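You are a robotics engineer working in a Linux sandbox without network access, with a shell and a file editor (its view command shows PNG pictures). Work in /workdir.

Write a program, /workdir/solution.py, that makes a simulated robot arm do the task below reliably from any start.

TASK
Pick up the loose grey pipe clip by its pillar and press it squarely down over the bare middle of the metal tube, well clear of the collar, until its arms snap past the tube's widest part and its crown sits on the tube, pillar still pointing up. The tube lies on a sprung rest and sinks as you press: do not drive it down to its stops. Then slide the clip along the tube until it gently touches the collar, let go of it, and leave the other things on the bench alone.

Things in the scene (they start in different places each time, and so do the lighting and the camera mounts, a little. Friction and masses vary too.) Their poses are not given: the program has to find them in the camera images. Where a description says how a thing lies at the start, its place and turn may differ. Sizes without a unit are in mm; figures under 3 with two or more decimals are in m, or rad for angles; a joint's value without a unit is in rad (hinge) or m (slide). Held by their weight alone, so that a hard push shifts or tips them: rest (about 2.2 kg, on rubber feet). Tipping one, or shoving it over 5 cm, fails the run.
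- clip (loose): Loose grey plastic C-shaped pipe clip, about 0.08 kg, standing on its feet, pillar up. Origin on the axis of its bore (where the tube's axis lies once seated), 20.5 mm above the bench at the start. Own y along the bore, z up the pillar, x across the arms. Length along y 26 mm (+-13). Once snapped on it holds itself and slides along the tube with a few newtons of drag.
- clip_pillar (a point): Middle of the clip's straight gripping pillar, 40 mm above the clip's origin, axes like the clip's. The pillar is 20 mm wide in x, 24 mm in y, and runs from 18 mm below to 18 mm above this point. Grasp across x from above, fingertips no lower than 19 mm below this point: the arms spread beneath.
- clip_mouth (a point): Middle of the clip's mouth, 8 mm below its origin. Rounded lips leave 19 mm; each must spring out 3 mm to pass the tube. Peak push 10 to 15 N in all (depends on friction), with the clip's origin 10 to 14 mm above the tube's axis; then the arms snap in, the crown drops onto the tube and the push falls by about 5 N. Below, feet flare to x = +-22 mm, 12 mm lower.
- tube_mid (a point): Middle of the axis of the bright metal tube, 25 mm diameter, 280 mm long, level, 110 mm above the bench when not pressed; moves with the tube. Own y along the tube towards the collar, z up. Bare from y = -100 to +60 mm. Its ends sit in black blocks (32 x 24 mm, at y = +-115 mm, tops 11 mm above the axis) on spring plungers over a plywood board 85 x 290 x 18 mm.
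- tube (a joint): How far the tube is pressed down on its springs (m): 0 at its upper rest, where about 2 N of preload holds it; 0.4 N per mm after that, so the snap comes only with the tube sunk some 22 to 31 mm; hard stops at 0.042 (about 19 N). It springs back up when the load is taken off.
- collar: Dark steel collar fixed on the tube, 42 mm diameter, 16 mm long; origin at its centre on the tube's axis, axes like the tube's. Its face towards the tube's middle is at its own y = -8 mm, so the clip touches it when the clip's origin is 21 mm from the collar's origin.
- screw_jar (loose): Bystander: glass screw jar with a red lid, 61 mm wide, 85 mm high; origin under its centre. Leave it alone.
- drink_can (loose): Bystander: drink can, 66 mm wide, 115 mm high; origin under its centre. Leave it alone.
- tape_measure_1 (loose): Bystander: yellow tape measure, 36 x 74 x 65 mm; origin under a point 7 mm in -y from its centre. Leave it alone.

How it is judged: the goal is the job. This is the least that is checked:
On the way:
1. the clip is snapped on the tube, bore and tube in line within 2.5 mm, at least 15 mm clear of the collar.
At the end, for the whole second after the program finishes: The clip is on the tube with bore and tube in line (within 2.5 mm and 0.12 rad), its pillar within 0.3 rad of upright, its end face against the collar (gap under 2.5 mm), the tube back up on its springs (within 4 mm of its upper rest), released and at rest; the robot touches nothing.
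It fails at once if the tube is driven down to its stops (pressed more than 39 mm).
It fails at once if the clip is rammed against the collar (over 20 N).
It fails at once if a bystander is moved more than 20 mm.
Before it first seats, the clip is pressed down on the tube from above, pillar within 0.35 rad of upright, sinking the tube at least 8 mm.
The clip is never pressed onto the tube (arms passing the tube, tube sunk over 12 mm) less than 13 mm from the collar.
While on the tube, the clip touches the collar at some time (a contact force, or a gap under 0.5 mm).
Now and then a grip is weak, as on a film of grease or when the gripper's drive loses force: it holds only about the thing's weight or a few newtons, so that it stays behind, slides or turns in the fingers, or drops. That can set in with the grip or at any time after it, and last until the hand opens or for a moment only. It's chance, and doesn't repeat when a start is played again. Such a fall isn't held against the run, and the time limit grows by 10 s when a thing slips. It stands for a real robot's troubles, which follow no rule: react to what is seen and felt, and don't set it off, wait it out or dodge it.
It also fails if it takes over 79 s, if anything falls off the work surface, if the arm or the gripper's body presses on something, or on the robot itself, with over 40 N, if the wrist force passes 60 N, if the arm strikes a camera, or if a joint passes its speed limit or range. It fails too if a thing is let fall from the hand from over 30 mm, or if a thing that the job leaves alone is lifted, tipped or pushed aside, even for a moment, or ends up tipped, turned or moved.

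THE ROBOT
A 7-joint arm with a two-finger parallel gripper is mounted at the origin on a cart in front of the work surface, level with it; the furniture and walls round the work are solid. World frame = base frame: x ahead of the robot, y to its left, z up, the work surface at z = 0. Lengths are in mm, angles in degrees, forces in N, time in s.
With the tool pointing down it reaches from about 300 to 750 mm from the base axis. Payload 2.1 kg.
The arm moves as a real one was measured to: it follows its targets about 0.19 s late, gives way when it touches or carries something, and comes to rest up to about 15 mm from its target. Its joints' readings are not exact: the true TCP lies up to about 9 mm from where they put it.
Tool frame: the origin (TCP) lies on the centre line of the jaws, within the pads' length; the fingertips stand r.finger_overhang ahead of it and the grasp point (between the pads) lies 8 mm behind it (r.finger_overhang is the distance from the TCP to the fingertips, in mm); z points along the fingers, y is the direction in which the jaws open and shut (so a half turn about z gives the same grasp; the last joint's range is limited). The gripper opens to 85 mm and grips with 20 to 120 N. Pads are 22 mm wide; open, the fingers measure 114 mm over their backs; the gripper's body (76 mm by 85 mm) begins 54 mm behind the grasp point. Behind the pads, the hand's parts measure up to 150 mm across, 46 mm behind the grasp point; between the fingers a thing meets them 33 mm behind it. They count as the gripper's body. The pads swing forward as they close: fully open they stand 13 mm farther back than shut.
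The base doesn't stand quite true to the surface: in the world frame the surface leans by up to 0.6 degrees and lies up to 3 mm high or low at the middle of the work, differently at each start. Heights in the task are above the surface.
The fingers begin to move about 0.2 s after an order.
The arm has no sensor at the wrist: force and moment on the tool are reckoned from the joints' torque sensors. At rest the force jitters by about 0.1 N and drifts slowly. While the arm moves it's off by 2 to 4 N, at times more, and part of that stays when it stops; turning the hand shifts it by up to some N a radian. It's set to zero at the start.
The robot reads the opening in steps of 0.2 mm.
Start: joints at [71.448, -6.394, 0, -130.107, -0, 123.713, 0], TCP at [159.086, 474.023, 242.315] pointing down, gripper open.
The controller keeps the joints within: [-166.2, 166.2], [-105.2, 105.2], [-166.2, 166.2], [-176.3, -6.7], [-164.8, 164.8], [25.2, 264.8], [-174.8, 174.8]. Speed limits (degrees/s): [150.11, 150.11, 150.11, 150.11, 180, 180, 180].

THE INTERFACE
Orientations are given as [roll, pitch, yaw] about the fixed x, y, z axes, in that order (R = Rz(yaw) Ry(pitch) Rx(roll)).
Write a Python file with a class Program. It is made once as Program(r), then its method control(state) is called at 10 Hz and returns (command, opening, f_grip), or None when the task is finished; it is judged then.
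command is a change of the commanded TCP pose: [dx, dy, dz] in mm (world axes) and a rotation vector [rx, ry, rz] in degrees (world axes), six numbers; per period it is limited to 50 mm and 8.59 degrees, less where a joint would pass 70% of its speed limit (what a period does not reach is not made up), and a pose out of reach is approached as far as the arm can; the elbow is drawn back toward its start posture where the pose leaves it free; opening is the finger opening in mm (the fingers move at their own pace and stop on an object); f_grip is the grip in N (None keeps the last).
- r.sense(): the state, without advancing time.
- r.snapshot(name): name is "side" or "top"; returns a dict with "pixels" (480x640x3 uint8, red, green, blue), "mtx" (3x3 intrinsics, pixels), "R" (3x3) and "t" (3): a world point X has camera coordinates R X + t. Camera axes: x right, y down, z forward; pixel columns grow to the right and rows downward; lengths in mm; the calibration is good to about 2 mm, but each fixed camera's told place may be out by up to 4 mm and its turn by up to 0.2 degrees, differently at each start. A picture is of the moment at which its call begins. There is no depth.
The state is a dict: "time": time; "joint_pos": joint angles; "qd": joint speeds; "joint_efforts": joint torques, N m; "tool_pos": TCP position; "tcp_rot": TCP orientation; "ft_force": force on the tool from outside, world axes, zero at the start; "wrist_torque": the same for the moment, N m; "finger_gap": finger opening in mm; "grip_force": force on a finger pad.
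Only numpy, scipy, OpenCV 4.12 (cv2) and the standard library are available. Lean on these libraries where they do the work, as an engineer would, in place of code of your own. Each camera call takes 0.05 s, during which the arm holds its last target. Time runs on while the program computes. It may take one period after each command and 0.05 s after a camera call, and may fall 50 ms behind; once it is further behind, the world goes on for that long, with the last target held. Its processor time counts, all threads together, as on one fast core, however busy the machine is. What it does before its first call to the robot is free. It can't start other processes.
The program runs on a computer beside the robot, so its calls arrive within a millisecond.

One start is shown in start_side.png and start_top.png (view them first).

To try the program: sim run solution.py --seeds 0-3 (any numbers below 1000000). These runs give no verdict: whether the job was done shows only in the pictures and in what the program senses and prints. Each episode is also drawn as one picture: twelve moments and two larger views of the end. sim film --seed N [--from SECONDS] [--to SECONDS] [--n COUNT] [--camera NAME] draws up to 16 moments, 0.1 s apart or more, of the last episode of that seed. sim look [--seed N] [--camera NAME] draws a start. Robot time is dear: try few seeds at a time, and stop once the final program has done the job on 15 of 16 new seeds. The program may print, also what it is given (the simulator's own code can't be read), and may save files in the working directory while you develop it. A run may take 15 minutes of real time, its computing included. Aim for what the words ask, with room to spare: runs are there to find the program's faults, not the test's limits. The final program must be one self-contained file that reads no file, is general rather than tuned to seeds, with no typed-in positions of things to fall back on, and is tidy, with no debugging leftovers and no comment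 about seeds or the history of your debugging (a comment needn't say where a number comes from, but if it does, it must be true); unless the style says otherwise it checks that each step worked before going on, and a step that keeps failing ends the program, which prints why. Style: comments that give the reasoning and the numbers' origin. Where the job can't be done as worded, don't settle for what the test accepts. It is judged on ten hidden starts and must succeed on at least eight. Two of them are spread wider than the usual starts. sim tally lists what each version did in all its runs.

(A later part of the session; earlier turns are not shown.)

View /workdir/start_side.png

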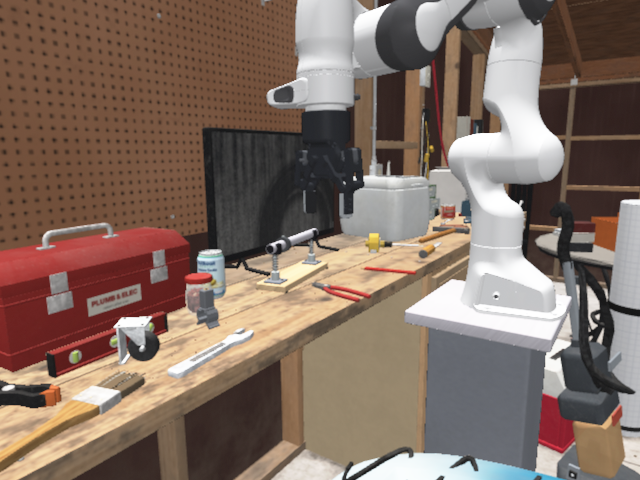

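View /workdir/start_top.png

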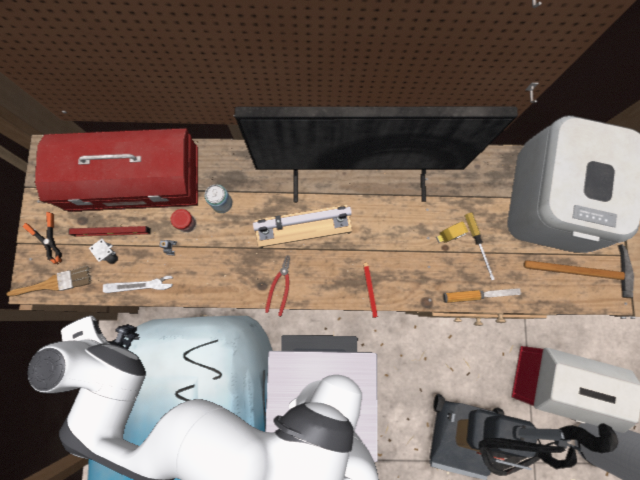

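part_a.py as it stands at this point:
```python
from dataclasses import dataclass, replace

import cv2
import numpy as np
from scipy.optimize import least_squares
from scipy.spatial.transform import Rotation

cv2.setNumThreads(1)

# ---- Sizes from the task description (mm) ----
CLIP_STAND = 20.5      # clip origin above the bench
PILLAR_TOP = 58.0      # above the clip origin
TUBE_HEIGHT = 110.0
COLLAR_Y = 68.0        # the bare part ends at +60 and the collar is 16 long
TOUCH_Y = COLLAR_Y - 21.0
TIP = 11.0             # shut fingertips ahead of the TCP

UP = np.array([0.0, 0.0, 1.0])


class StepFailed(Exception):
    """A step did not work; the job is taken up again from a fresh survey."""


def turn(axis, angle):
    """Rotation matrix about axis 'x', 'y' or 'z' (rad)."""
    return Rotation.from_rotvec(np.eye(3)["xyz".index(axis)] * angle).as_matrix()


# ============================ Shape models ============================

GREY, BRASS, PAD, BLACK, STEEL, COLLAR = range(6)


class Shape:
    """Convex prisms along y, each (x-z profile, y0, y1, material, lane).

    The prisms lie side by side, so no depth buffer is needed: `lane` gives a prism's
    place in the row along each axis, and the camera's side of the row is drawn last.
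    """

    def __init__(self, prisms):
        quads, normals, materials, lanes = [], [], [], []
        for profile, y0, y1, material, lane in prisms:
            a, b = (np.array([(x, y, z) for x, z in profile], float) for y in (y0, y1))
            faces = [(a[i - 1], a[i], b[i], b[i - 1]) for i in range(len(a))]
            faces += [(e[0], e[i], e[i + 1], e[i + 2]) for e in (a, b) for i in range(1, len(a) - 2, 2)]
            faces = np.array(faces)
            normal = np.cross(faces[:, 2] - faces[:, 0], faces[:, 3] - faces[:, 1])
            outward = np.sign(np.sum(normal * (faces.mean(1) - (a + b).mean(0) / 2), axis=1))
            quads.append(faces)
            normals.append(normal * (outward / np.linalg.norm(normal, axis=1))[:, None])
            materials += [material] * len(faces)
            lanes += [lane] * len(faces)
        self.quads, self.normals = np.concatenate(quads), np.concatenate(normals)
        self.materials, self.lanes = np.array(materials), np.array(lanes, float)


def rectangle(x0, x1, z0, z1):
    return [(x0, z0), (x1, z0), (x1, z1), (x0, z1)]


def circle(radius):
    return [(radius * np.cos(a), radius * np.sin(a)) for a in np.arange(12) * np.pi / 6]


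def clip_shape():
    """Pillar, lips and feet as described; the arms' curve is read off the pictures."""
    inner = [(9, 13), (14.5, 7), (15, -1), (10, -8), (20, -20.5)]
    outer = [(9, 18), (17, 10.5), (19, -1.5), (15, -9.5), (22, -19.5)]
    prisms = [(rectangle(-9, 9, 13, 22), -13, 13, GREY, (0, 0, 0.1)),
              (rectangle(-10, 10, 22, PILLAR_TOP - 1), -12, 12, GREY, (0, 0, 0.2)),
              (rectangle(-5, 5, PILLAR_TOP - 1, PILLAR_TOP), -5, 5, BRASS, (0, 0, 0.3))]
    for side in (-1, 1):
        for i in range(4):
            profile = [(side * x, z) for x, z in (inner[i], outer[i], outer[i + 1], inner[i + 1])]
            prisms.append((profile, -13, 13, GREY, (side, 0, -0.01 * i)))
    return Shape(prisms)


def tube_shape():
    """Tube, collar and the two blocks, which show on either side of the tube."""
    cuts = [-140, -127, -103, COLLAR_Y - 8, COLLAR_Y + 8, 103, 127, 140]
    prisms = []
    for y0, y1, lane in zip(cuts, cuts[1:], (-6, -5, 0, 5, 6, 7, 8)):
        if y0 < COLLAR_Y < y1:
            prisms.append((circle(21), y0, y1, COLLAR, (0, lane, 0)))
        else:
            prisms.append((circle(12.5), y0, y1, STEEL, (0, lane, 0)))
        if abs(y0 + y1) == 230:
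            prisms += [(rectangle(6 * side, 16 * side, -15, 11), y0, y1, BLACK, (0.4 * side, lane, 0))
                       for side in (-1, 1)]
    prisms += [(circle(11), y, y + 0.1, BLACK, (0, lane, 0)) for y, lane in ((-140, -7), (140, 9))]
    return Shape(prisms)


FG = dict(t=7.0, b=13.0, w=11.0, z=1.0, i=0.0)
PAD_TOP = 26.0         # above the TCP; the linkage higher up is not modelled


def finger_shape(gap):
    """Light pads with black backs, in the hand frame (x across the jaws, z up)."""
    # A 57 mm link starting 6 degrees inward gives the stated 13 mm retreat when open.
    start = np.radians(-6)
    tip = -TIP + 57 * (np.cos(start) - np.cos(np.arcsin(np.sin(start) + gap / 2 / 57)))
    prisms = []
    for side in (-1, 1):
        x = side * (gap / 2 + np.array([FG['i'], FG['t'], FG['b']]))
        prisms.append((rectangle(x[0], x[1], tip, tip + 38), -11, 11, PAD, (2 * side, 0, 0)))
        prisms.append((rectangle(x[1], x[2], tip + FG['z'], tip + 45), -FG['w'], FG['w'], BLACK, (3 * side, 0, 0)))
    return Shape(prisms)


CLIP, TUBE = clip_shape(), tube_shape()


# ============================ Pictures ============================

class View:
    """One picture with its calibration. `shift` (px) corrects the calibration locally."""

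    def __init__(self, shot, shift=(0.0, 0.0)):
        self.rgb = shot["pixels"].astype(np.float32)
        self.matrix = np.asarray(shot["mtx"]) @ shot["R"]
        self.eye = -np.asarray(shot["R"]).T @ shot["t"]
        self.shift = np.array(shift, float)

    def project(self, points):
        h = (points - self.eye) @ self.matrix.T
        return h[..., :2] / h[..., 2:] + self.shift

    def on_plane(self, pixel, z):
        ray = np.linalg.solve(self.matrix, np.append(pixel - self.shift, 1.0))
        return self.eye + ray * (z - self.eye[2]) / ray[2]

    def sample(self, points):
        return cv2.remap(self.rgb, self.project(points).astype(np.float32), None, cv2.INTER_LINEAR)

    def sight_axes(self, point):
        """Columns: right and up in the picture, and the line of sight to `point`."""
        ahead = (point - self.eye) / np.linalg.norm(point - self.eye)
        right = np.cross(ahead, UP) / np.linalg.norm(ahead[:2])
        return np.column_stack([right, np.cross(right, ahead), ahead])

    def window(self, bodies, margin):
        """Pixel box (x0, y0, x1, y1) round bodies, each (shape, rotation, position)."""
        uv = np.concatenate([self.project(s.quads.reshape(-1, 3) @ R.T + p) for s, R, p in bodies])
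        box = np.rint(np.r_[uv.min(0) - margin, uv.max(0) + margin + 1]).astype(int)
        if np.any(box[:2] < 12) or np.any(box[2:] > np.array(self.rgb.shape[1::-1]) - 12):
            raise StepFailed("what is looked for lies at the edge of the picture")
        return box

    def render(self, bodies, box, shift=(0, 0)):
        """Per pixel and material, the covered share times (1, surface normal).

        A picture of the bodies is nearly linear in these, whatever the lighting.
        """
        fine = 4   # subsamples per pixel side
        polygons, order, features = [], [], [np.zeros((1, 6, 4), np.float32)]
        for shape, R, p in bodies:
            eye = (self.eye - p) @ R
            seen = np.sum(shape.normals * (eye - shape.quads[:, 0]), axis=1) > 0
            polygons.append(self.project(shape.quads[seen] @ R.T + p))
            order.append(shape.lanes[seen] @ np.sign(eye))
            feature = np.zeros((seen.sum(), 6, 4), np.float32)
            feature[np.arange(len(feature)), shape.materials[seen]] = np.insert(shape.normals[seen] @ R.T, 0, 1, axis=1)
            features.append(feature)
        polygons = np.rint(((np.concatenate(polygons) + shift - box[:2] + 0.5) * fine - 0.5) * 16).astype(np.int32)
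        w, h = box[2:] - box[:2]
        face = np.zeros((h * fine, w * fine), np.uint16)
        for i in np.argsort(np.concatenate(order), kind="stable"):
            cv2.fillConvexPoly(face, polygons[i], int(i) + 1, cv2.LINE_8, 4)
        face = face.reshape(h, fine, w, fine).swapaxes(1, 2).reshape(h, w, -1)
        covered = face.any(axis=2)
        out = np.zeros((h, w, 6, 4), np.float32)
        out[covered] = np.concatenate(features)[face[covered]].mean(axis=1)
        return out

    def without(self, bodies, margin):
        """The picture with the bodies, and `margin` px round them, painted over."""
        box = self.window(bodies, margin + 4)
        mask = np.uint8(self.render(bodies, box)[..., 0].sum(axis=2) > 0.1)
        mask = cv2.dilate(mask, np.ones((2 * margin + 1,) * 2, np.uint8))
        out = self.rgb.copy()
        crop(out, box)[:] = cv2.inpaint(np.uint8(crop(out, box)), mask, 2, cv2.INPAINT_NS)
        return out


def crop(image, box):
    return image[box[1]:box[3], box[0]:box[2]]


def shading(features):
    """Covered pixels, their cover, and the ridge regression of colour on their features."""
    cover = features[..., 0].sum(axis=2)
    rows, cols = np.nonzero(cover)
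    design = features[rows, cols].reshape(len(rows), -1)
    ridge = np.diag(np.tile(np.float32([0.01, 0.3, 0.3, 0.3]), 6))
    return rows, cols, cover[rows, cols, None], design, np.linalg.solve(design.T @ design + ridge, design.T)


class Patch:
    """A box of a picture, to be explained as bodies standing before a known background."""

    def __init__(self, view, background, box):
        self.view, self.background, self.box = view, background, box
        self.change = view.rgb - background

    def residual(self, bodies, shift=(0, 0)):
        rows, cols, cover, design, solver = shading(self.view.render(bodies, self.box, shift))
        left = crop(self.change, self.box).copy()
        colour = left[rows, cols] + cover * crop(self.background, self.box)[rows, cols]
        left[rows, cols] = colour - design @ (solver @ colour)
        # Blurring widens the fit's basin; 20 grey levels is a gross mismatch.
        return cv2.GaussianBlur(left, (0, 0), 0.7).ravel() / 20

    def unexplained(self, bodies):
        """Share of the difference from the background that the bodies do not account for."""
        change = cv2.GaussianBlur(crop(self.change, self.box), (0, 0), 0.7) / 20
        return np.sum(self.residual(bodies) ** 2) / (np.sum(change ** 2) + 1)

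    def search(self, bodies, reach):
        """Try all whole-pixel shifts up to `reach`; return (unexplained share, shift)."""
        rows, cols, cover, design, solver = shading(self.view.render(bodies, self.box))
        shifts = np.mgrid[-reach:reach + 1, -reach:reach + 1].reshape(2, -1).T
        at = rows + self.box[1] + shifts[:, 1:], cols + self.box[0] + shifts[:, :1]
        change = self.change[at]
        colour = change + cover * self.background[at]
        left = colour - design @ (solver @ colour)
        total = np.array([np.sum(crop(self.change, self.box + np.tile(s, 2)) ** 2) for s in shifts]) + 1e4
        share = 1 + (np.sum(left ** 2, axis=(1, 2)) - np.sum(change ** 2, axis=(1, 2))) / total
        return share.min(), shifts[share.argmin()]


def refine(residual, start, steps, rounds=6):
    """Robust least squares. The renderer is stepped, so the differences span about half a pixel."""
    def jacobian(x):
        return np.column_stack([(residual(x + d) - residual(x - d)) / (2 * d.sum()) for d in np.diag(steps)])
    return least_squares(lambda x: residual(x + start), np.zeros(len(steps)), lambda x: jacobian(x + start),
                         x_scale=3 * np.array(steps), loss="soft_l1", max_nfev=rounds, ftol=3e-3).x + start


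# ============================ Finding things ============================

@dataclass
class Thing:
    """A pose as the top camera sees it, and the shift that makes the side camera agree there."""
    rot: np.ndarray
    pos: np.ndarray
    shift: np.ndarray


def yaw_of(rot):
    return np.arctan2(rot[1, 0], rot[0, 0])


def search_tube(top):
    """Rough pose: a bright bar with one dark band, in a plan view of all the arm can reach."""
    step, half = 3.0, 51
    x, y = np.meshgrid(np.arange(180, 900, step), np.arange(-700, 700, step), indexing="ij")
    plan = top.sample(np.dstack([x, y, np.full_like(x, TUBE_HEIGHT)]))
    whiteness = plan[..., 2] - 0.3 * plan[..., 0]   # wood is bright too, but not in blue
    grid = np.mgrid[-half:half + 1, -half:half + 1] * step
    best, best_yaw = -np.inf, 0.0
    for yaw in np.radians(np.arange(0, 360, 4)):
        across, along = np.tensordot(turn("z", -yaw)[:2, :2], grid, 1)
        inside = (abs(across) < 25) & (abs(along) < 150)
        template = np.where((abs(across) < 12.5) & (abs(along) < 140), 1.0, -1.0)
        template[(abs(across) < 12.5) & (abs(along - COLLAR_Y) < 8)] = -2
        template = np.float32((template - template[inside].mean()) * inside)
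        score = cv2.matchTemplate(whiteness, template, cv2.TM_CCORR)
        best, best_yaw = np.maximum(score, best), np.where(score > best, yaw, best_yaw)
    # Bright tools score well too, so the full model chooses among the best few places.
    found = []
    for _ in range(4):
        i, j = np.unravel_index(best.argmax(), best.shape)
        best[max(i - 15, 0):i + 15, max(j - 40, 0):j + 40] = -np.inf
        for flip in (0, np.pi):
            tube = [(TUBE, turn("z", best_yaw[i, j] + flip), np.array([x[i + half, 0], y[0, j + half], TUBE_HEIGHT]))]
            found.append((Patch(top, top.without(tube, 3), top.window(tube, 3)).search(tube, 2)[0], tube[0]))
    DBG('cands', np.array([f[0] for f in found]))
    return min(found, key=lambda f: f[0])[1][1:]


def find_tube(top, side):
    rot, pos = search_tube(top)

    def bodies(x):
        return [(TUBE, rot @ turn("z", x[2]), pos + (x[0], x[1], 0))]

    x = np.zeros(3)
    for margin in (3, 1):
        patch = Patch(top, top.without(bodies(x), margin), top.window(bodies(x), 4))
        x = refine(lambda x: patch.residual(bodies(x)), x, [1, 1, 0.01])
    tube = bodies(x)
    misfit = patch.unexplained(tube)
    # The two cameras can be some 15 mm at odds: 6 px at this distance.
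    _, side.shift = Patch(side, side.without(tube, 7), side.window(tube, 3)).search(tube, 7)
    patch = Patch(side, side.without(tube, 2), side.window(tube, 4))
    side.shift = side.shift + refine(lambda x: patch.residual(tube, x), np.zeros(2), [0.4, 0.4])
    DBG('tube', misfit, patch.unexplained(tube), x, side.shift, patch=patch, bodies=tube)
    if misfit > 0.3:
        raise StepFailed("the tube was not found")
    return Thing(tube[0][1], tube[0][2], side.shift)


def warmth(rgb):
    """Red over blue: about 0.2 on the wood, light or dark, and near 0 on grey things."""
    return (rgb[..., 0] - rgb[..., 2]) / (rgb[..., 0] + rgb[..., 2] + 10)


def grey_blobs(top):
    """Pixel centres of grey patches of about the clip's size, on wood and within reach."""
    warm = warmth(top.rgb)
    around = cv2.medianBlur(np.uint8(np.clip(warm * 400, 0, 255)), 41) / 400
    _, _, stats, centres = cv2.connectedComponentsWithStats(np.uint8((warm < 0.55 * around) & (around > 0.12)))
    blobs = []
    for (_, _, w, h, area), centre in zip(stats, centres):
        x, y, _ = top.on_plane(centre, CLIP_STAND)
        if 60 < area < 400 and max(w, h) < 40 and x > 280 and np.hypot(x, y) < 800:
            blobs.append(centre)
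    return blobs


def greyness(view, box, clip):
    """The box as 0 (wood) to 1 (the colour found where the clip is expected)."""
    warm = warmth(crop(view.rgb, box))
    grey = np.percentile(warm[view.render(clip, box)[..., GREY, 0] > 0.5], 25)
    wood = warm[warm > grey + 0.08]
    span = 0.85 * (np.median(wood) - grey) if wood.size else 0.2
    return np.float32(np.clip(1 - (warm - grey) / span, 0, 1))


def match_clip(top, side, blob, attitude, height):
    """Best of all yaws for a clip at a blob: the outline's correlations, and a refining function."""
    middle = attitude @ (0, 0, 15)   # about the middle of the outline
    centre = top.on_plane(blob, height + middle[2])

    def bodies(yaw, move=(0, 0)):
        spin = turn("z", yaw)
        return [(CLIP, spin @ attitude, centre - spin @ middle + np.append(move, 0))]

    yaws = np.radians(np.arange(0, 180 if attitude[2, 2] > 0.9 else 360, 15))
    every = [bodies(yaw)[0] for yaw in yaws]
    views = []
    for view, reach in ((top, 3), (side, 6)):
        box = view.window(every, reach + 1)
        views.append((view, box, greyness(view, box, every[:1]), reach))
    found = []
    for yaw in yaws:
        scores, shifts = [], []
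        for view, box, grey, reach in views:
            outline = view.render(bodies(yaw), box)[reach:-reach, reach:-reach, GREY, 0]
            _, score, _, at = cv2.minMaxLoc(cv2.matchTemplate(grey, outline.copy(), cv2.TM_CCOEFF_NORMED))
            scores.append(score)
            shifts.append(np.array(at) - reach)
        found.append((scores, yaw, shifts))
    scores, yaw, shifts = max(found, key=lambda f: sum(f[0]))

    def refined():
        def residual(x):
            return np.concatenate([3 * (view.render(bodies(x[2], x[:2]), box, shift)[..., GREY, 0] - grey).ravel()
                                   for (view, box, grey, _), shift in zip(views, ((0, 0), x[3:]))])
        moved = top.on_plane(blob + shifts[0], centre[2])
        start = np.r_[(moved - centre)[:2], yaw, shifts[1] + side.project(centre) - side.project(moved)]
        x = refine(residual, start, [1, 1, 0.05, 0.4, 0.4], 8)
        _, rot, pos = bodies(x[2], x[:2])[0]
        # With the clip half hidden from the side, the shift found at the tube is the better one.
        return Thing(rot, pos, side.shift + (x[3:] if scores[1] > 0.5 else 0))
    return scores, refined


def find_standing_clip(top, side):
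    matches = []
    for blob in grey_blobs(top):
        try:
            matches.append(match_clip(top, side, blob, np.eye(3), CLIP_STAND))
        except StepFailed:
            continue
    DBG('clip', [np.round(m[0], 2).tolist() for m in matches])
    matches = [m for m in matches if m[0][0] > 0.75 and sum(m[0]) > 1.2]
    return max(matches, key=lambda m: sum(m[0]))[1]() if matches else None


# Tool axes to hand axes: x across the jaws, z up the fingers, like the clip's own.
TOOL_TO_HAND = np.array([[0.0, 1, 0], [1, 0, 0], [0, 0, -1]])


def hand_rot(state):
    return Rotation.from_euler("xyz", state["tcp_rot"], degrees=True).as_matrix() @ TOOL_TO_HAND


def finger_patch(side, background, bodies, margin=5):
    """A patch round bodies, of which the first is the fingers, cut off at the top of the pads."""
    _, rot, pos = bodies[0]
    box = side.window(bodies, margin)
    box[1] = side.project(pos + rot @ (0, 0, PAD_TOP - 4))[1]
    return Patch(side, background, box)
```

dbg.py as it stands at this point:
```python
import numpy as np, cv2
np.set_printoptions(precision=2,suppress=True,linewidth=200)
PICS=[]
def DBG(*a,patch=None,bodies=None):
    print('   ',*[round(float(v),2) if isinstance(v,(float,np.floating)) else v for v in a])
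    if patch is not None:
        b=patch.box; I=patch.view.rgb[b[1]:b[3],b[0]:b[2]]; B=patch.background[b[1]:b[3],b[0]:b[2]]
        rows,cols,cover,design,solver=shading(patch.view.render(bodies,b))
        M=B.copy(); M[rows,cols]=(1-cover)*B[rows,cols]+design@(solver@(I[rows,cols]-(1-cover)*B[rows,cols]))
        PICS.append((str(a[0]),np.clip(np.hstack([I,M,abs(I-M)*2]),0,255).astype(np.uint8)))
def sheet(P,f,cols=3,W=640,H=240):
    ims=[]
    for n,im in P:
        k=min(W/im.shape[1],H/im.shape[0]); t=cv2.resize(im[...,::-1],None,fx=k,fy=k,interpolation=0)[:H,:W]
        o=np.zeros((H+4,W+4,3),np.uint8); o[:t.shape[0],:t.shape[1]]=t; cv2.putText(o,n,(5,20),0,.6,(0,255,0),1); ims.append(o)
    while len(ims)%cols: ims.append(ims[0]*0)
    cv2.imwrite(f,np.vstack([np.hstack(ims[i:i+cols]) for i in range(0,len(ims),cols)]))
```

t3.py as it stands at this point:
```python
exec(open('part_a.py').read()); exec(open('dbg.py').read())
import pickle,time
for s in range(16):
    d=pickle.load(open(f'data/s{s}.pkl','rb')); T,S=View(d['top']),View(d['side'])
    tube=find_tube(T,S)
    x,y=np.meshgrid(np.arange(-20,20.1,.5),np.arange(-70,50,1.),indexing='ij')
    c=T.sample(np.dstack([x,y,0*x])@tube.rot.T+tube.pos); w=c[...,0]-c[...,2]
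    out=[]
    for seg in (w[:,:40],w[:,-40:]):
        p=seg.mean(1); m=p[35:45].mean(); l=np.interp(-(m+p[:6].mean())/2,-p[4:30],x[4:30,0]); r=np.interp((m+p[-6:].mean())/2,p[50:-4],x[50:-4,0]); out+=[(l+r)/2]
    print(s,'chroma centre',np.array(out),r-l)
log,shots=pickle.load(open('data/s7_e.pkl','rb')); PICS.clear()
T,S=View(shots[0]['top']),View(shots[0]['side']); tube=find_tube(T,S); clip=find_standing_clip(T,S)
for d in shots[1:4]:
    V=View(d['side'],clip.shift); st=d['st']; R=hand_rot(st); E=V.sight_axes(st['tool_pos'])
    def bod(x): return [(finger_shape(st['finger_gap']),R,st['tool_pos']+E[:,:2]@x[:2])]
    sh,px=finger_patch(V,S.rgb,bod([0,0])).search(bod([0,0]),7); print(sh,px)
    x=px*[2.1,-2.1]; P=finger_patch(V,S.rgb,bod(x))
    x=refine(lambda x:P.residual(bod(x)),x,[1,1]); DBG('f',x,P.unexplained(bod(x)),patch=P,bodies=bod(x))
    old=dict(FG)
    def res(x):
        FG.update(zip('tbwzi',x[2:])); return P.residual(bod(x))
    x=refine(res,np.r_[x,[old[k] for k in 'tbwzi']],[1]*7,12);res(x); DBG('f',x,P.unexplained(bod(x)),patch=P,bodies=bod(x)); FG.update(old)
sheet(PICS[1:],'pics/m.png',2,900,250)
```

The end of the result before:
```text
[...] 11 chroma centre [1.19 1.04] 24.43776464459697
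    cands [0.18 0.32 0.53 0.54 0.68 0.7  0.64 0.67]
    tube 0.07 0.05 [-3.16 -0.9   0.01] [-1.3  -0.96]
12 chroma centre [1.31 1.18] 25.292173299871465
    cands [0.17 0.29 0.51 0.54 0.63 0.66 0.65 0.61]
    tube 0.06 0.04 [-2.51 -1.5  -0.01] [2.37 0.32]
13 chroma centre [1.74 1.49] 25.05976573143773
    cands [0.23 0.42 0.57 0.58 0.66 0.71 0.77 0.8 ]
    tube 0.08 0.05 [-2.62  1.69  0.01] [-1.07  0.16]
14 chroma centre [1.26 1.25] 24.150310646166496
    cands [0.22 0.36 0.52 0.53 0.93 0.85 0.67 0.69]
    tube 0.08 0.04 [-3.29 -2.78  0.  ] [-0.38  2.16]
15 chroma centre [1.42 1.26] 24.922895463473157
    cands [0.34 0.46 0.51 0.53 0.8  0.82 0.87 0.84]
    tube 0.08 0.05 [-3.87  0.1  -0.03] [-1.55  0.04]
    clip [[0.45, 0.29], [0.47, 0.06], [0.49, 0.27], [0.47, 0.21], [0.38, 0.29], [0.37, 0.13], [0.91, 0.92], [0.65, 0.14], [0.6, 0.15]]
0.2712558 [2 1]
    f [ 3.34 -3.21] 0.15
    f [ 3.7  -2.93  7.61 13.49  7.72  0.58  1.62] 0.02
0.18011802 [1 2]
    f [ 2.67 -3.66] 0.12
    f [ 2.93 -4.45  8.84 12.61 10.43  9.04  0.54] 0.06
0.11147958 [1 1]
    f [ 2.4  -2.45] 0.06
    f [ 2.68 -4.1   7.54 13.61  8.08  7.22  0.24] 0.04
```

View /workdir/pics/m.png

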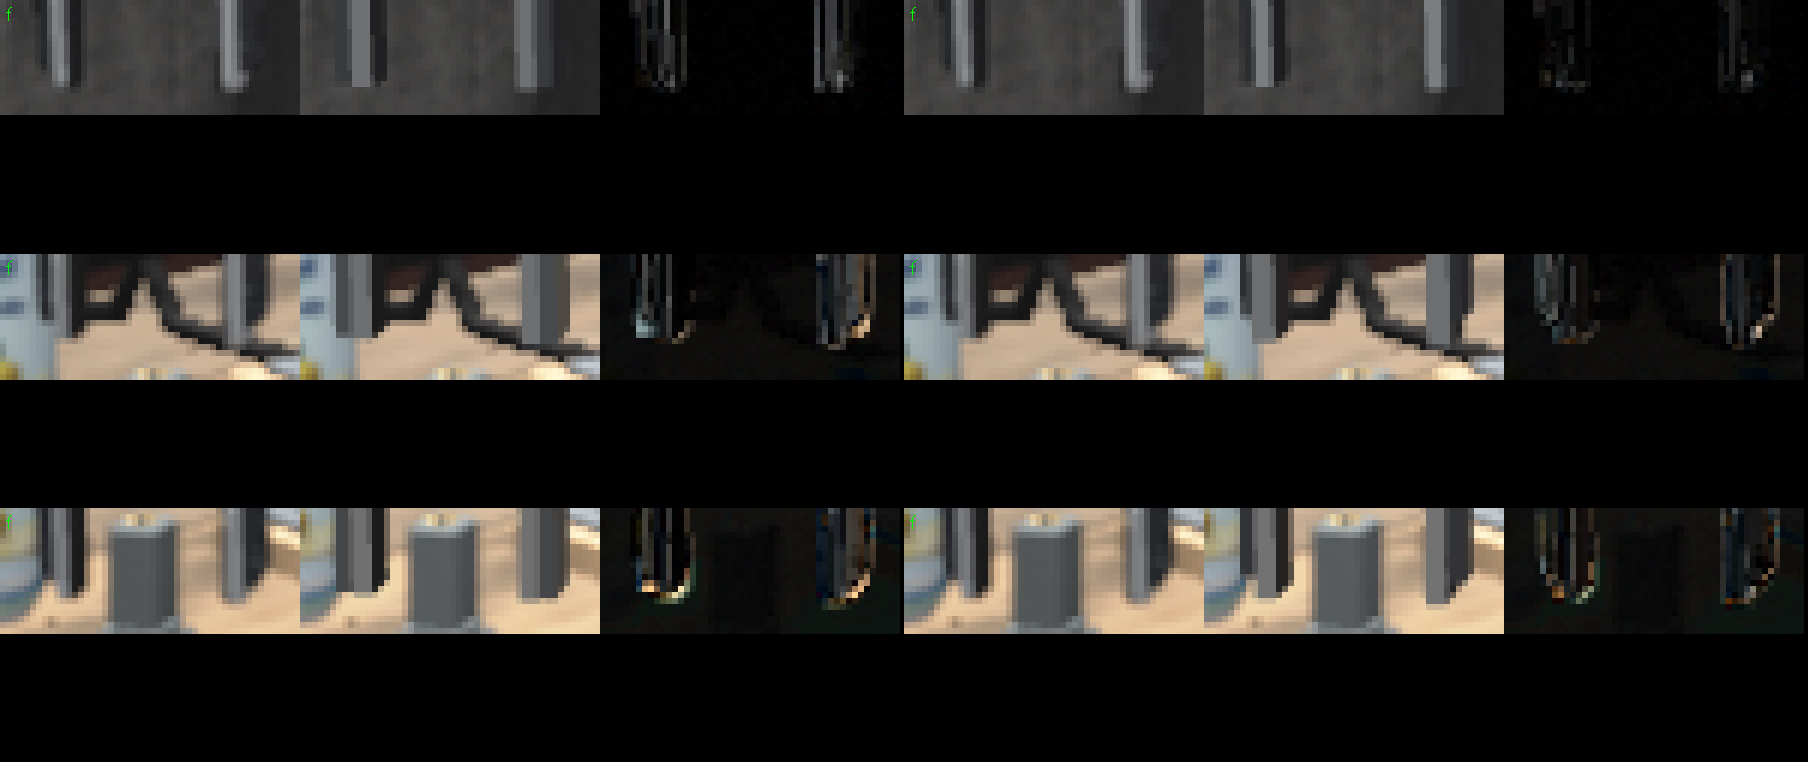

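```bash
cd /workdir; python3 - <<'E'
s=open('part_a.py').read()
a=s.index('def shading'); b=s.index('class Patch')
s=s[:a]+'''def shading(features):
    """The covered pixels, their cover, and a function giving the best rendering of their colours.

    Brightness may follow the surface normal, but each material has one tint: otherwise
    an edge of the model could pass itself off as the wood behind it.
    """
    cover = features[..., 0].sum(axis=2)
    rows, cols = np.nonzero(cover)
    lit, flat = features[rows, cols].reshape(len(rows), -1), features[rows, cols, :, 0]
    ridge = np.tile(np.float32([0.01, 0.3, 0.3, 0.3]), 6)
    solve_lit = np.linalg.solve(lit.T @ lit + np.diag(ridge), lit.T)
    solve_flat = np.linalg.solve(flat.T @ flat + np.diag(ridge[::4]), flat.T)

    def best(colour):
        brightness = colour.mean(axis=-1, keepdims=True)
        return lit @ (solve_lit @ brightness) + flat @ (solve_flat @ (colour - brightness))
    return rows, cols, cover[rows, cols, None], best


'''+s[b:]
s=s.replace("rows, cols, cover, design, solver = shading","rows, cols, cover, best = shading").replace("design @ (solver @ colour)","best(colour)")
s=s.replace("FG = dict(t=7.0, b=13.0, w=11.0, z=1.0, i=0.0)\n","")
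a=s.index("        x = side * (gap / 2 + np.array([FG"); b=s.index("    return Shape(prisms)\n\n\nCLIP, TUBE")
s=s[:a]+'''        face, liner, pad, back = side * (gap / 2 + np.array([0, 1.2, 7.5, 13.5]))
        prisms += [(rectangle(face, liner, tip, tip + 38), -11, 11, BLACK, (2 * side, 0, 0)),
                   (rectangle(liner, pad, tip, tip + 38), -11, 11, PAD, (3 * side, 0, 0)),
                   ([(pad, tip + 3), (back, tip + 9), (back, tip + 45), (pad, tip + 45)], -8, 8, BLACK, (4 * side, 0, 0))]
'''+s[b:]
s=s.replace('"""Light pads with black backs, in the hand frame (x across the jaws, z up)."""','"""Light pads with black liners and backs (sizes fitted to pictures), in the hand frame."""')
open('part_a.py','w').write(s)
s=open('dbg.py').read()
s=s.replace("design,solver=","best=").replace("design@(solver@(I[rows,cols]-(1-cover)*B[rows,cols]))","best(I[rows,cols]-(1-cover)*B[rows,cols])")
open('dbg.py','w').write(s)
s=open('t3.py').read()
s=s[:s.index("    old=dict")]+'''
d=pickle.load(open(f'data/s8.pkl','rb')); T,S=View(d['top']),View(d['side']); tube=find_tube(T,S); b=[(TUBE,tube.rot,tube.pos)]
DBG('top',patch=Patch(T,T.without(b,1),T.window(b,4)),bodies=b)
d=pickle.load(open(f'data/s7.pkl','rb')); T,S=View(d['top']),View(d['side']); tube=find_tube(T,S); b=[(TUBE,tube.rot,tube.pos)]
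DBG('top',patch=Patch(T,T.without(b,1),T.window(b,4)),bodies=b)
sheet(PICS[1:],'pics/m.png',1,1800,250)
'''
open('t3.py','w').write(s)
E
OMP_NUM_THREADS=1 python3 t3.py | grep -v cands
```

View /workdir/pics/m.png

```text
    tube 0.07 0.04 [-1.84 -0.81 -0.01] [0.03 1.76]
0 chroma centre [1.56 1.57] 24.916508477881543
    tube 0.08 0.13 [-4.67 -0.1  -0.01] [-0.01 -0.31]
1 chroma centre [1.48 1.35] 23.569144045855623
    tube 0.08 0.1 [-2.58  3.34  0.03] [-1.35  2.05]
2 chroma centre [1.46 1.23] 24.209128163672847
    tube 0.08 0.04 [-2.66  1.75 -0.02] [-1.02 -0.36]
3 chroma centre [0.92 0.97] 24.600729769078566
    tube 0.09 0.26 [-3.34  0.33  0.01] [-1.28 -0.18]
4 chroma centre [1.17 1.05] 24.763422841576997
    tube 0.08 0.05 [-2.3  -1.64  0.  ] [-0.79  0.53]
5 chroma centre [1.39 1.07] 24.217456583808975
    tube 0.07 0.15 [-3.22  0.85 -0.  ] [ 0.06 -1.55]
6 chroma centre [1.25 1.08] 25.497268441191316
    tube 0.09 0.05 [-3.67  0.09 -0.03] [-1.44  0.06]
7 chroma centre [1.49 1.34] 24.74339651694775
    tube 0.11 0.03 [-1.68 -0.99  0.03] [ 0.48 -0.26]
8 chroma centre [-1.55 -1.6 ] 22.813667790494275
    tube 0.09 0.06 [-5.38  2.88  0.03] [-0.65  1.99]
9 chroma centre [1.32 1.46] 24.667729912459002
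    tube 0.06 0.03 [-3.77  1.45 -0.  ] [-1.17  0.78]
10 chroma centre [1.14 1.03] 24.499931613267993
    tube 0.11 0.06 [-3.26  3.17 -0.  ] [-4.5  -0.32]
11 chroma centre [0.94 0.79] 24.42278947056129
    tube 0.07 0.05 [-3.03 -0.94  0.01] [-1.24 -0.95]
12 chroma centre [1.19 1.05] 25.290837207762824
    tube 0.07 0.04 [-2.26 -1.51 -0.01] [2.45 0.34]
13 chroma centre [1.48 1.26] 25.0652291626386
    tube 0.08 0.05 [-2.43  1.71  0.01] [-1.03  0.17]
14 chroma centre [1.07 1.05] 24.15909945203002
    tube 0.09 0.04 [-3.08 -2.78  0.  ] [-0.32  2.17]
15 chroma centre [1.2  1.06] 24.909151011337826
    tube 0.09 0.05 [-3.67  0.09 -0.03] [-1.44  0.06]
    clip [[0.45, 0.29], [0.47, 0.06], [0.49, 0.27], [0.47, 0.2], [0.38, 0.29], [0.37, 0.15], [0.91, 0.93], [0.65, 0.14], [0.6, 0.15]]
0.13425577 [2 1]
    f [ 3.38 -2.59] 0.02
0.097946644 [1 2]
    f [ 2.88 -4.13] 0.04
0.061833084 [1 2]
    f [ 2.74 -4.26] 0.03
    tube 0.11 0.03 [-1.68 -0.99  0.03] [ 0.48 -0.26]
    top
    tube 0.09 0.05 [-3.67  0.09 -0.03] [-1.44  0.06]
    top
```

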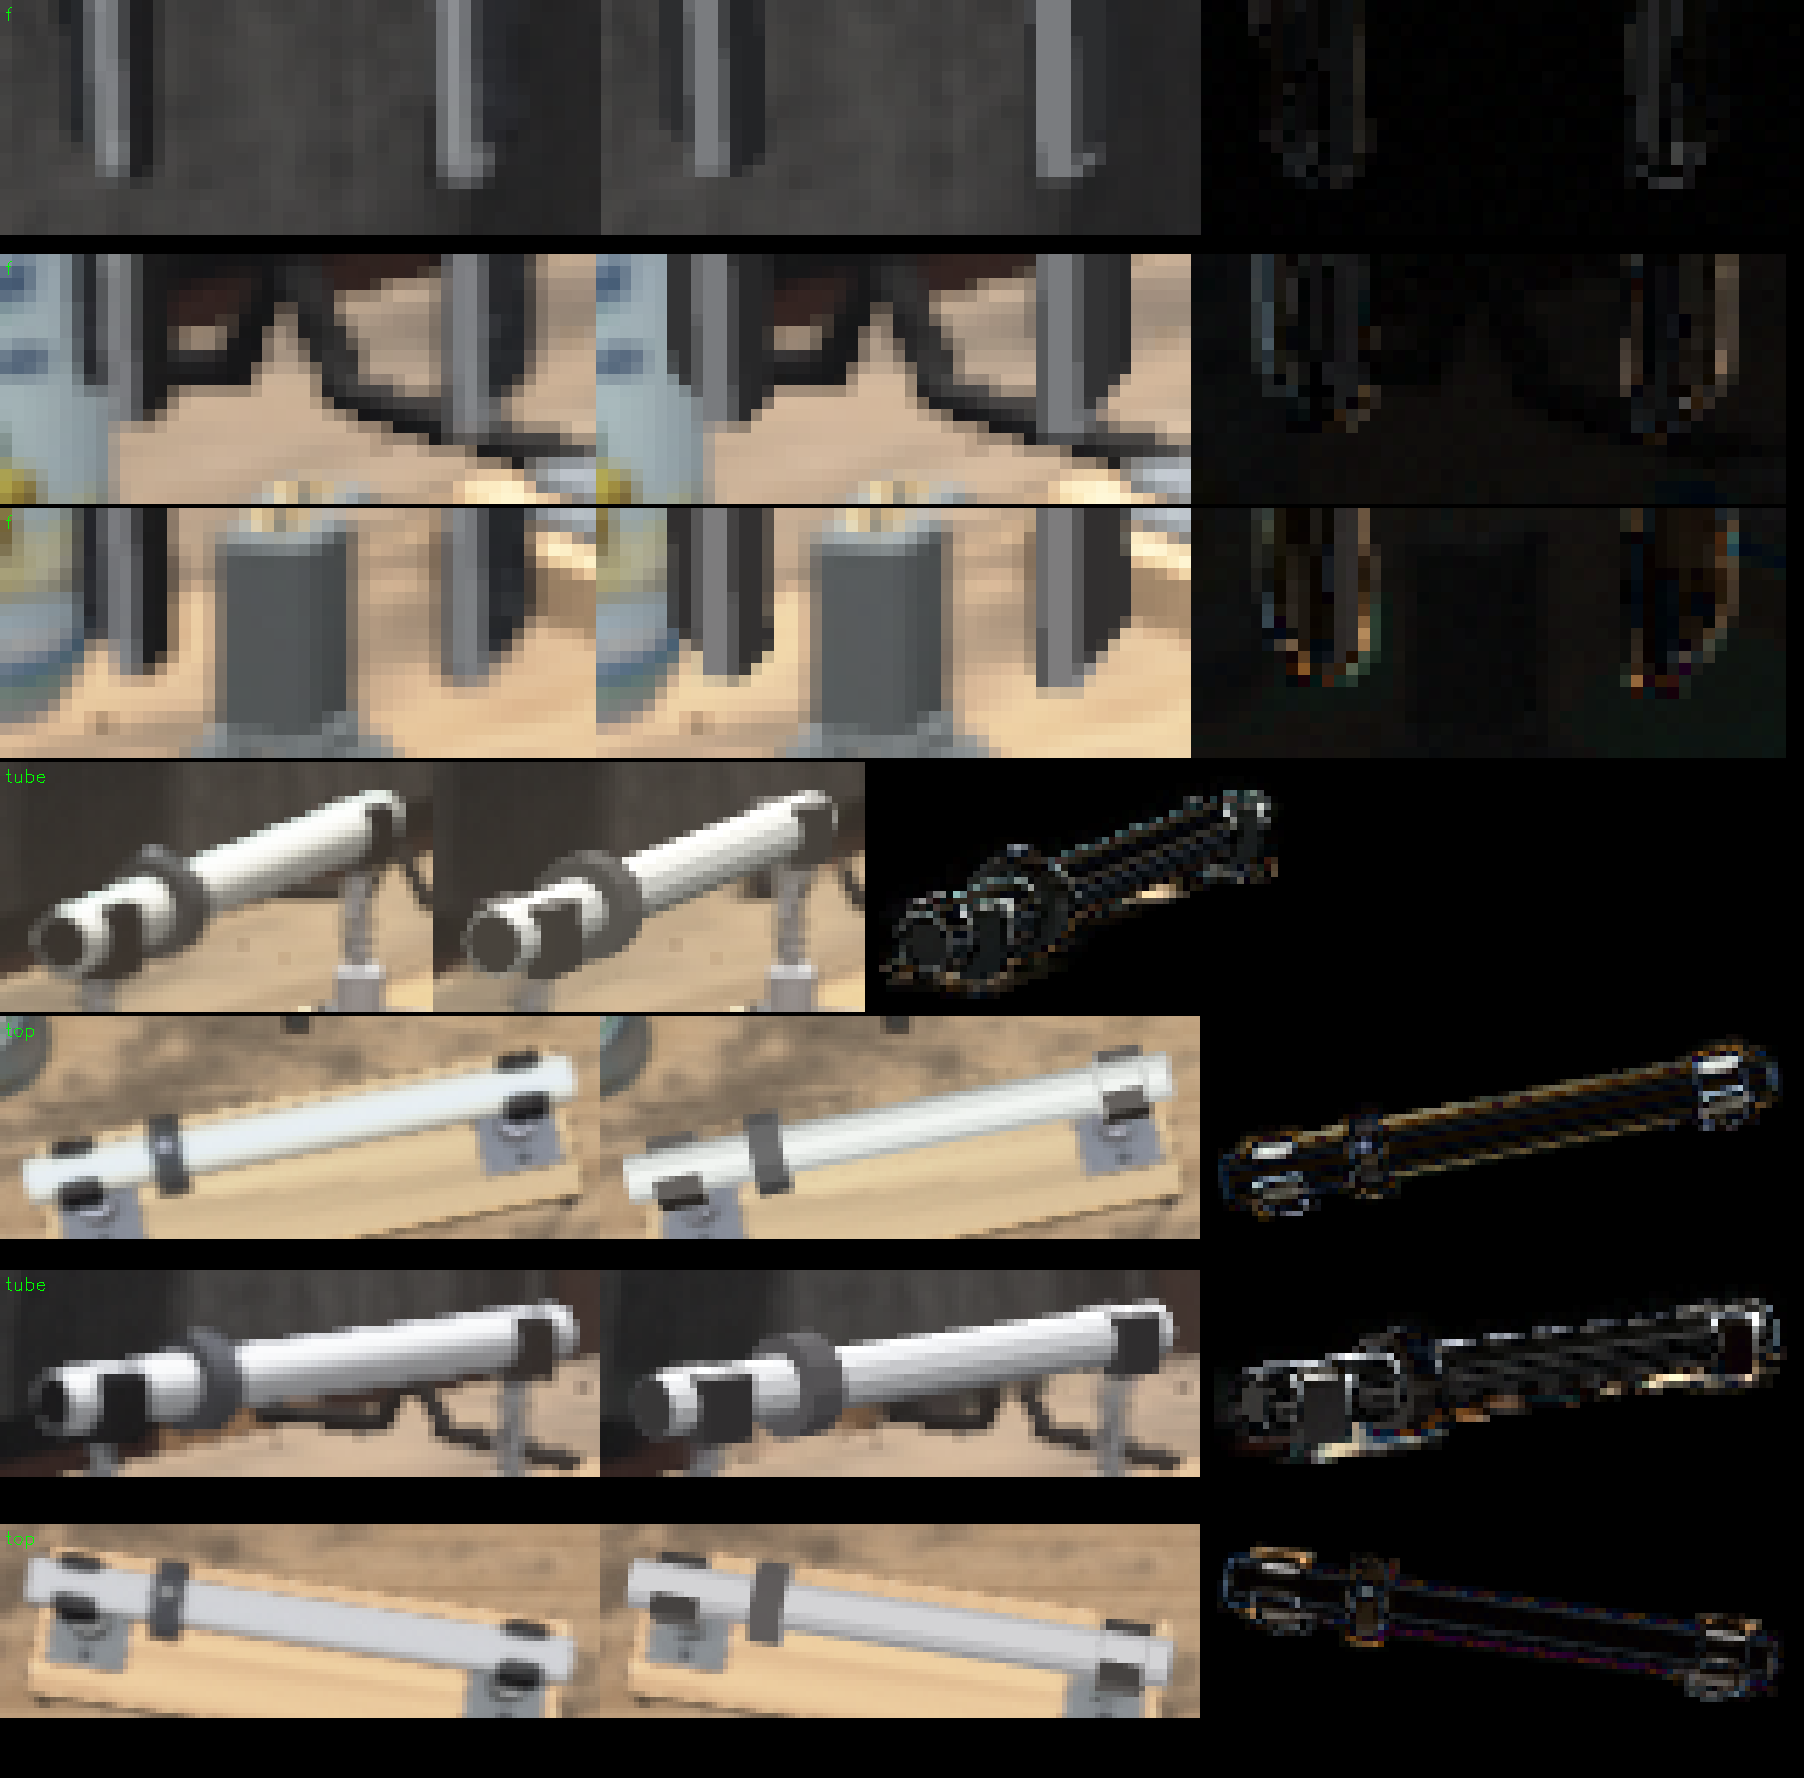

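```bash
cd /workdir; python3 - <<'E'
s=open('part_a.py').read()
a=s.index('def tube_shape'); b=s.index('PAD_TOP =')
s=s[:a]+'''def tube_shape(top=8.0, bot=-15, w=16, h=12, cr=21, cy=COLLAR_Y, ch=8):
    """Tube, collar and the two blocks, out of whose tops the tube shows."""
    cuts = [-140, -115-h, -115+h, cy - ch, cy + ch, 115-h, 115+h, 140]
    a = np.linspace(-1, 1, 4) * np.arccos(top / 12.5)
    ridge = list(zip(12.5 * np.sin(a), 12.5 * np.cos(a)))
    prisms = [(circle(12), y, y + 0.1, BLACK, (0, lane, 0)) for y, lane in ((-140, -8), (140, 9))]
    for y0, y1, lane in zip(cuts, cuts[1:], (-7, -6, 0, 5, 6, 7, 8)):
        if y0 < COLLAR_Y < y1:
            prisms.append((circle(cr), y0, y1, COLLAR, (0, lane, 0)))
        elif y0 < -115 < y1 or y0 < 115 < y1:
            prisms += [(rectangle(-w, w, bot, top), y0, y1, BLACK, (0, lane, 0)), (ridge, y0, y1, STEEL, (0, lane, 0.1))]
        else:
            prisms.append((circle(12.5), y0, y1, STEEL, (0, lane, 0)))
    return Shape(prisms)


'''+s[b:]
s=s.replace('''            faces += [(e[0], e[i], e[i + 1], e[i + 2]) for e in (a, b) for i in range(1, len(a) - 2, 2)]
''','''            if material != STEEL:   # lengths of tube run on into each other and have no end faces
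                faces += [(e[0], e[i], e[i + 1], e[i + 2]) for e in (a, b) for i in range(1, len(a) - 2, 2)]
''')
open('part_a.py','w').write(s)
E
cat > t4.py <<'E'
exec(open('part_a.py').read()); exec(open('dbg.py').read())
import pickle
for s in (0,3,5,7,8,10,13):
    d=pickle.load(open(f'data/s{s}.pkl','rb')); T,S=View(d['top']),View(d['side'])
    tube=find_tube(T,S); b=[(TUBE,tube.rot,tube.pos)]
    P=[Patch(V,V.without(b,2),V.window(b,4)) for V in(T,S)]
    def res(x):
        b=[(tube_shape(*x[4:]),tube.rot,tube.pos+[x[0],x[1],0])]
        return np.r_[P[0].residual(b),P[1].residual(b,x[2:4])]
    print(s,refine(res,np.array([0,0,0,0,8,-15,16,12,21,68,8.]),[1,1,.4,.4]+[1]*7,12))
E
OMP_NUM_THREADS=1 python3 t4.py | grep -v cands;  OMP_NUM_THREADS=1 python3 t3.py | grep chroma
```

```text
    tube 0.15 0.04 [-0.51 -1.19 -0.01] [0.25 1.65]
0 [ -0.01   0.21   0.19   0.07  11.   -16.87  13.91  10.87  20.1   67.51   7.77]
    tube 0.11 0.04 [-1.94  1.67 -0.02] [-1.   -0.54]
3 [ -0.09  -0.15   0.3    0.04  10.86 -17.1   14.18  10.88  20.58  68.03   7.68]
    tube 0.14 0.05 [-0.43 -1.75  0.  ] [-0.4  0.4]
5 [ -0.52   0.32   0.08   0.1   11.1  -16.78  14.1   10.67  20.42  67.38   7.35]
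    tube 0.15 0.06 [-2.32  0.03 -0.03] [-1.23 -0.04]
7 [  0.03   0.12   0.22   0.08  11.32 -19.29  13.8   10.94  21.45  67.85   7.53]
    tube 0.1 0.03 [-0.58 -1.01  0.03] [ 0.54 -0.47]
8 [ -1.82  -0.36  -0.34   0.1   10.75 -17.03  13.87  10.88  20.71  68.08   7.32]
    tube 0.1 0.04 [-2.39  1.02 -0.  ] [-0.99  0.65]
10 [ -0.32   0.08   0.09   0.14  10.97 -16.34  14.51  10.76  20.69  67.7    7.7 ]
    tube 0.11 0.05 [-1.09 -1.5  -0.01] [2.65 0.15]
13 [  0.3   -0.14   0.18   0.15  10.92 -18.05  14.13  10.87  21.52  67.9    7.51]
0 chroma centre [0.17 0.21] 24.92162130539799
1 chroma centre [0.53 0.4 ] 23.47205233466139
2 chroma centre [ 0.1  -0.08] 24.421528221330277
3 chroma centre [0.26 0.23] 24.606047411669355
4 chroma centre [-0.84 -0.88] 24.767638927420258
5 chroma centre [-0.57 -0.85] 24.038373776612005
6 chroma centre [0.13 0.07] 25.458021199592345
7 chroma centre [0.09 0.  ] 24.696681435875778
8 chroma centre [-2.57 -2.73] 22.63154839397645
9 chroma centre [0.54 0.58] 24.673883696802207
10 chroma centre [-0.28 -0.36] 24.471685997629432
11 chroma centre [0.25 0.11] 24.390636026889275
12 chroma centre [-0.31 -0.34] 25.17855091909074
13 chroma centre [0.33 0.09] 25.034745420570147
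14 chroma centre [0.02 0.02] 24.175869022896702
15 chroma centre [ 0.04 -0.  ] 24.807972380021805
<string>:85: RuntimeWarning: invalid value encountered in arccos
```

```bash
cd /workdir; python3 - <<'E'
s=open('part_a.py').read()
a=s.index('def tube_shape'); b=s.index('PAD_TOP =')
s=s[:a]+'''def tube_shape():
    """Tube, collar and the two blocks (as large as they look), out of whose tops the tube shows."""
    cuts = [-140, -126, -104, COLLAR_Y - 8, COLLAR_Y + 8, 104, 126, 140]
    ridge = [(-6, 11), (-2, 12.4), (2, 12.4), (6, 11)]
    prisms = [(circle(12), y, y + 0.1, BLACK, (0, lane, 0)) for y, lane in ((-140, -8), (140, 9))]
    for y0, y1, lane in zip(cuts, cuts[1:], (-7, -6, 0, 5, 6, 7, 8)):
        if y0 < COLLAR_Y < y1:
            prisms.append((circle(21), y0, y1, COLLAR, (0, lane, 0)))
        elif abs(y0 + y1) / 2 == 115:
            prisms += [(rectangle(-14, 14, -17, 11), y0, y1, BLACK, (0, lane, 0)),
                       (ridge, y0, y1, STEEL, (0, lane, 0.1))]
        else:
            prisms.append((circle(12.5), y0, y1, STEEL, (0, lane, 0)))
    return Shape(prisms)


'''+s[b:]
s=s.replace('''        # Blurring widens the fit's basin; 20 grey levels is a gross mismatch.
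        return cv2.GaussianBlur(left, (0, 0), 0.7).ravel() / 20
''','''        return mismatch(left)
''').replace('''        change = cv2.GaussianBlur(crop(self.change, self.box), (0, 0), 0.7) / 20
        return np.sum(self.residual(bodies) ** 2) / (np.sum(change ** 2) + 1)''','''        return np.sum(self.residual(bodies) ** 2) / (np.sum(mismatch(crop(self.change, self.box)) ** 2) + 1)''')
s=s.replace('class Patch:','''def mismatch(difference):
    """Weigh a colour difference; 1 (20 grey levels) is gross. Blurring widens the fits' basins,
    and tint counts double because the tube can be just as bright as the board under it."""
    difference = 2 * difference - difference.mean(axis=2, keepdims=True)
    return cv2.GaussianBlur(difference, (0, 0), 0.7).ravel() / 20


class Patch:''')
open('part_a.py','w').write(s)
E
OMP_NUM_THREADS=1 python3 t3.py | grep -v cands
cat > cap2.py <<'E'
exec(open('part_a.py').read()); exec(open('dbg.py').read())
import pickle
log,shots=pickle.load(open('data/s7_e.pkl','rb')); ims=[]
D=[shots[i] for i in(0,1,3,6,10,17)]
for s in (0,2): d=pickle.load(open(f'data/s{s}.pkl','rb')); d['st']=d['state']; D.append(d)
for d in D:
    st=d['st']; V=View(d['top']); R=hand_rot(st)@turn('z',np.radians(st['joint_pos'][6]))
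    g=np.mgrid[-55:55:.25,-55:55:.25]
    im=V.sample(np.dstack([g[0],g[1],g[0]*0+355])@R.T+st['tool_pos']).astype(np.uint8)
    cv2.circle(im,(220,220),144,(0,255,0)); ims.append(im[...,::-1])
d=shots[6]; V=View(d['side']); u,v=V.project(d['st']['tool_pos']+[0,0,355]).astype(int)
cv2.imwrite('pics/m.png',np.vstack([np.hstack(ims[:4]),np.hstack(ims[4:])]))
E
python3 cap2.py
```

View /workdir/pics/m.png

```text
    tube 0.03 0.04 [-0.53 -1.13 -0.01] [0.41 1.73]
0 chroma centre [0.16 0.27] 24.92135982323305
    tube 0.03 0.14 [-3.17 -0.19 -0.01] [ 0.5  -0.44]
1 chroma centre [ 0.15 -0.09] 23.43261196066273
    tube 0.03 0.09 [-1.29  2.88  0.03] [-0.98  1.98]
2 chroma centre [ 0.13 -0.02] 24.415408760443725
    tube 0.02 0.04 [-1.83  1.5  -0.02] [-0.67 -0.45]
3 chroma centre [0.17 0.13] 24.603253784829484
    tube 0.03 0.24 [-2.18 -0.29  0.01] [-0.9  -0.21]
4 chroma centre [-0.11 -0.18] 24.773188583408434
    tube 0.03 0.04 [-1.07 -1.46  0.01] [-0.34  0.45]
5 chroma centre [ 0.06 -0.1 ] 24.130806294150574
    tube 0.02 0.13 [-2.09  0.28 -0.  ] [ 0.35 -1.54]
6 chroma centre [ 0.01 -0.05] 25.45054914052004
    tube 0.03 0.05 [-2.47  0.15 -0.02] [-1.09  0.06]
7 chroma centre [0.2 0.2] 24.71157161003419
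    tube 0.04 0.03 [-2.77 -1.41  0.03] [ 0.09 -0.33]
8 chroma centre [-0.33 -0.39] 23.04715344179568
    tube 0.03 0.05 [-4.21  2.62  0.03] [-0.28  1.87]
9 chroma centre [0.27 0.32] 24.68061818515904
    tube 0.02 0.02 [-2.75  0.96 -0.  ] [-0.91  0.79]
10 chroma centre [ 0.02 -0.02] 24.48174325618397
    tube 0.03 0.06 [-2.77  2.49 -0.  ] [-4.36 -0.33]
11 chroma centre [0.22 0.18] 24.397047740029365
    tube 0.02 0.04 [-1.96 -0.75  0.01] [-0.82 -0.96]
12 chroma centre [0.09 0.03] 25.218943816469725
    tube 0.02 0.03 [-0.99 -1.46 -0.  ] [2.82 0.31]
13 chroma centre [0.15 0.03] 25.042418709189842
    tube 0.02 0.05 [-1.4   1.63  0.01] [-0.74  0.19]
14 chroma centre [0.1  0.07] 24.174667472819284
    tube 0.02 0.03 [-1.93 -2.78  0.01] [0.11 2.15]
15 chroma centre [ 0.01 -0.03] 24.814153345365824
    tube 0.03 0.05 [-2.47  0.15 -0.02] [-1.09  0.06]
    clip [[0.45, 0.29], [0.48, 0.05], [0.52, 0.26], [0.47, 0.19], [0.38, 0.27], [0.37, 0.19], [0.91, 0.93], [0.65, 0.14], [0.6, 0.17]]
0.16840512 [2 1]
    f [ 3.23 -2.57] 0.02
0.08226782 [1 2]
    f [ 2.74 -4.04] 0.04
0.060096502 [1 2]
    f [ 2.49 -4.17] 0.03
    tube 0.04 0.03 [-2.77 -1.41  0.03] [ 0.09 -0.33]
    top
    tube 0.03 0.05 [-2.47  0.15 -0.02] [-1.09  0.06]
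    top
```

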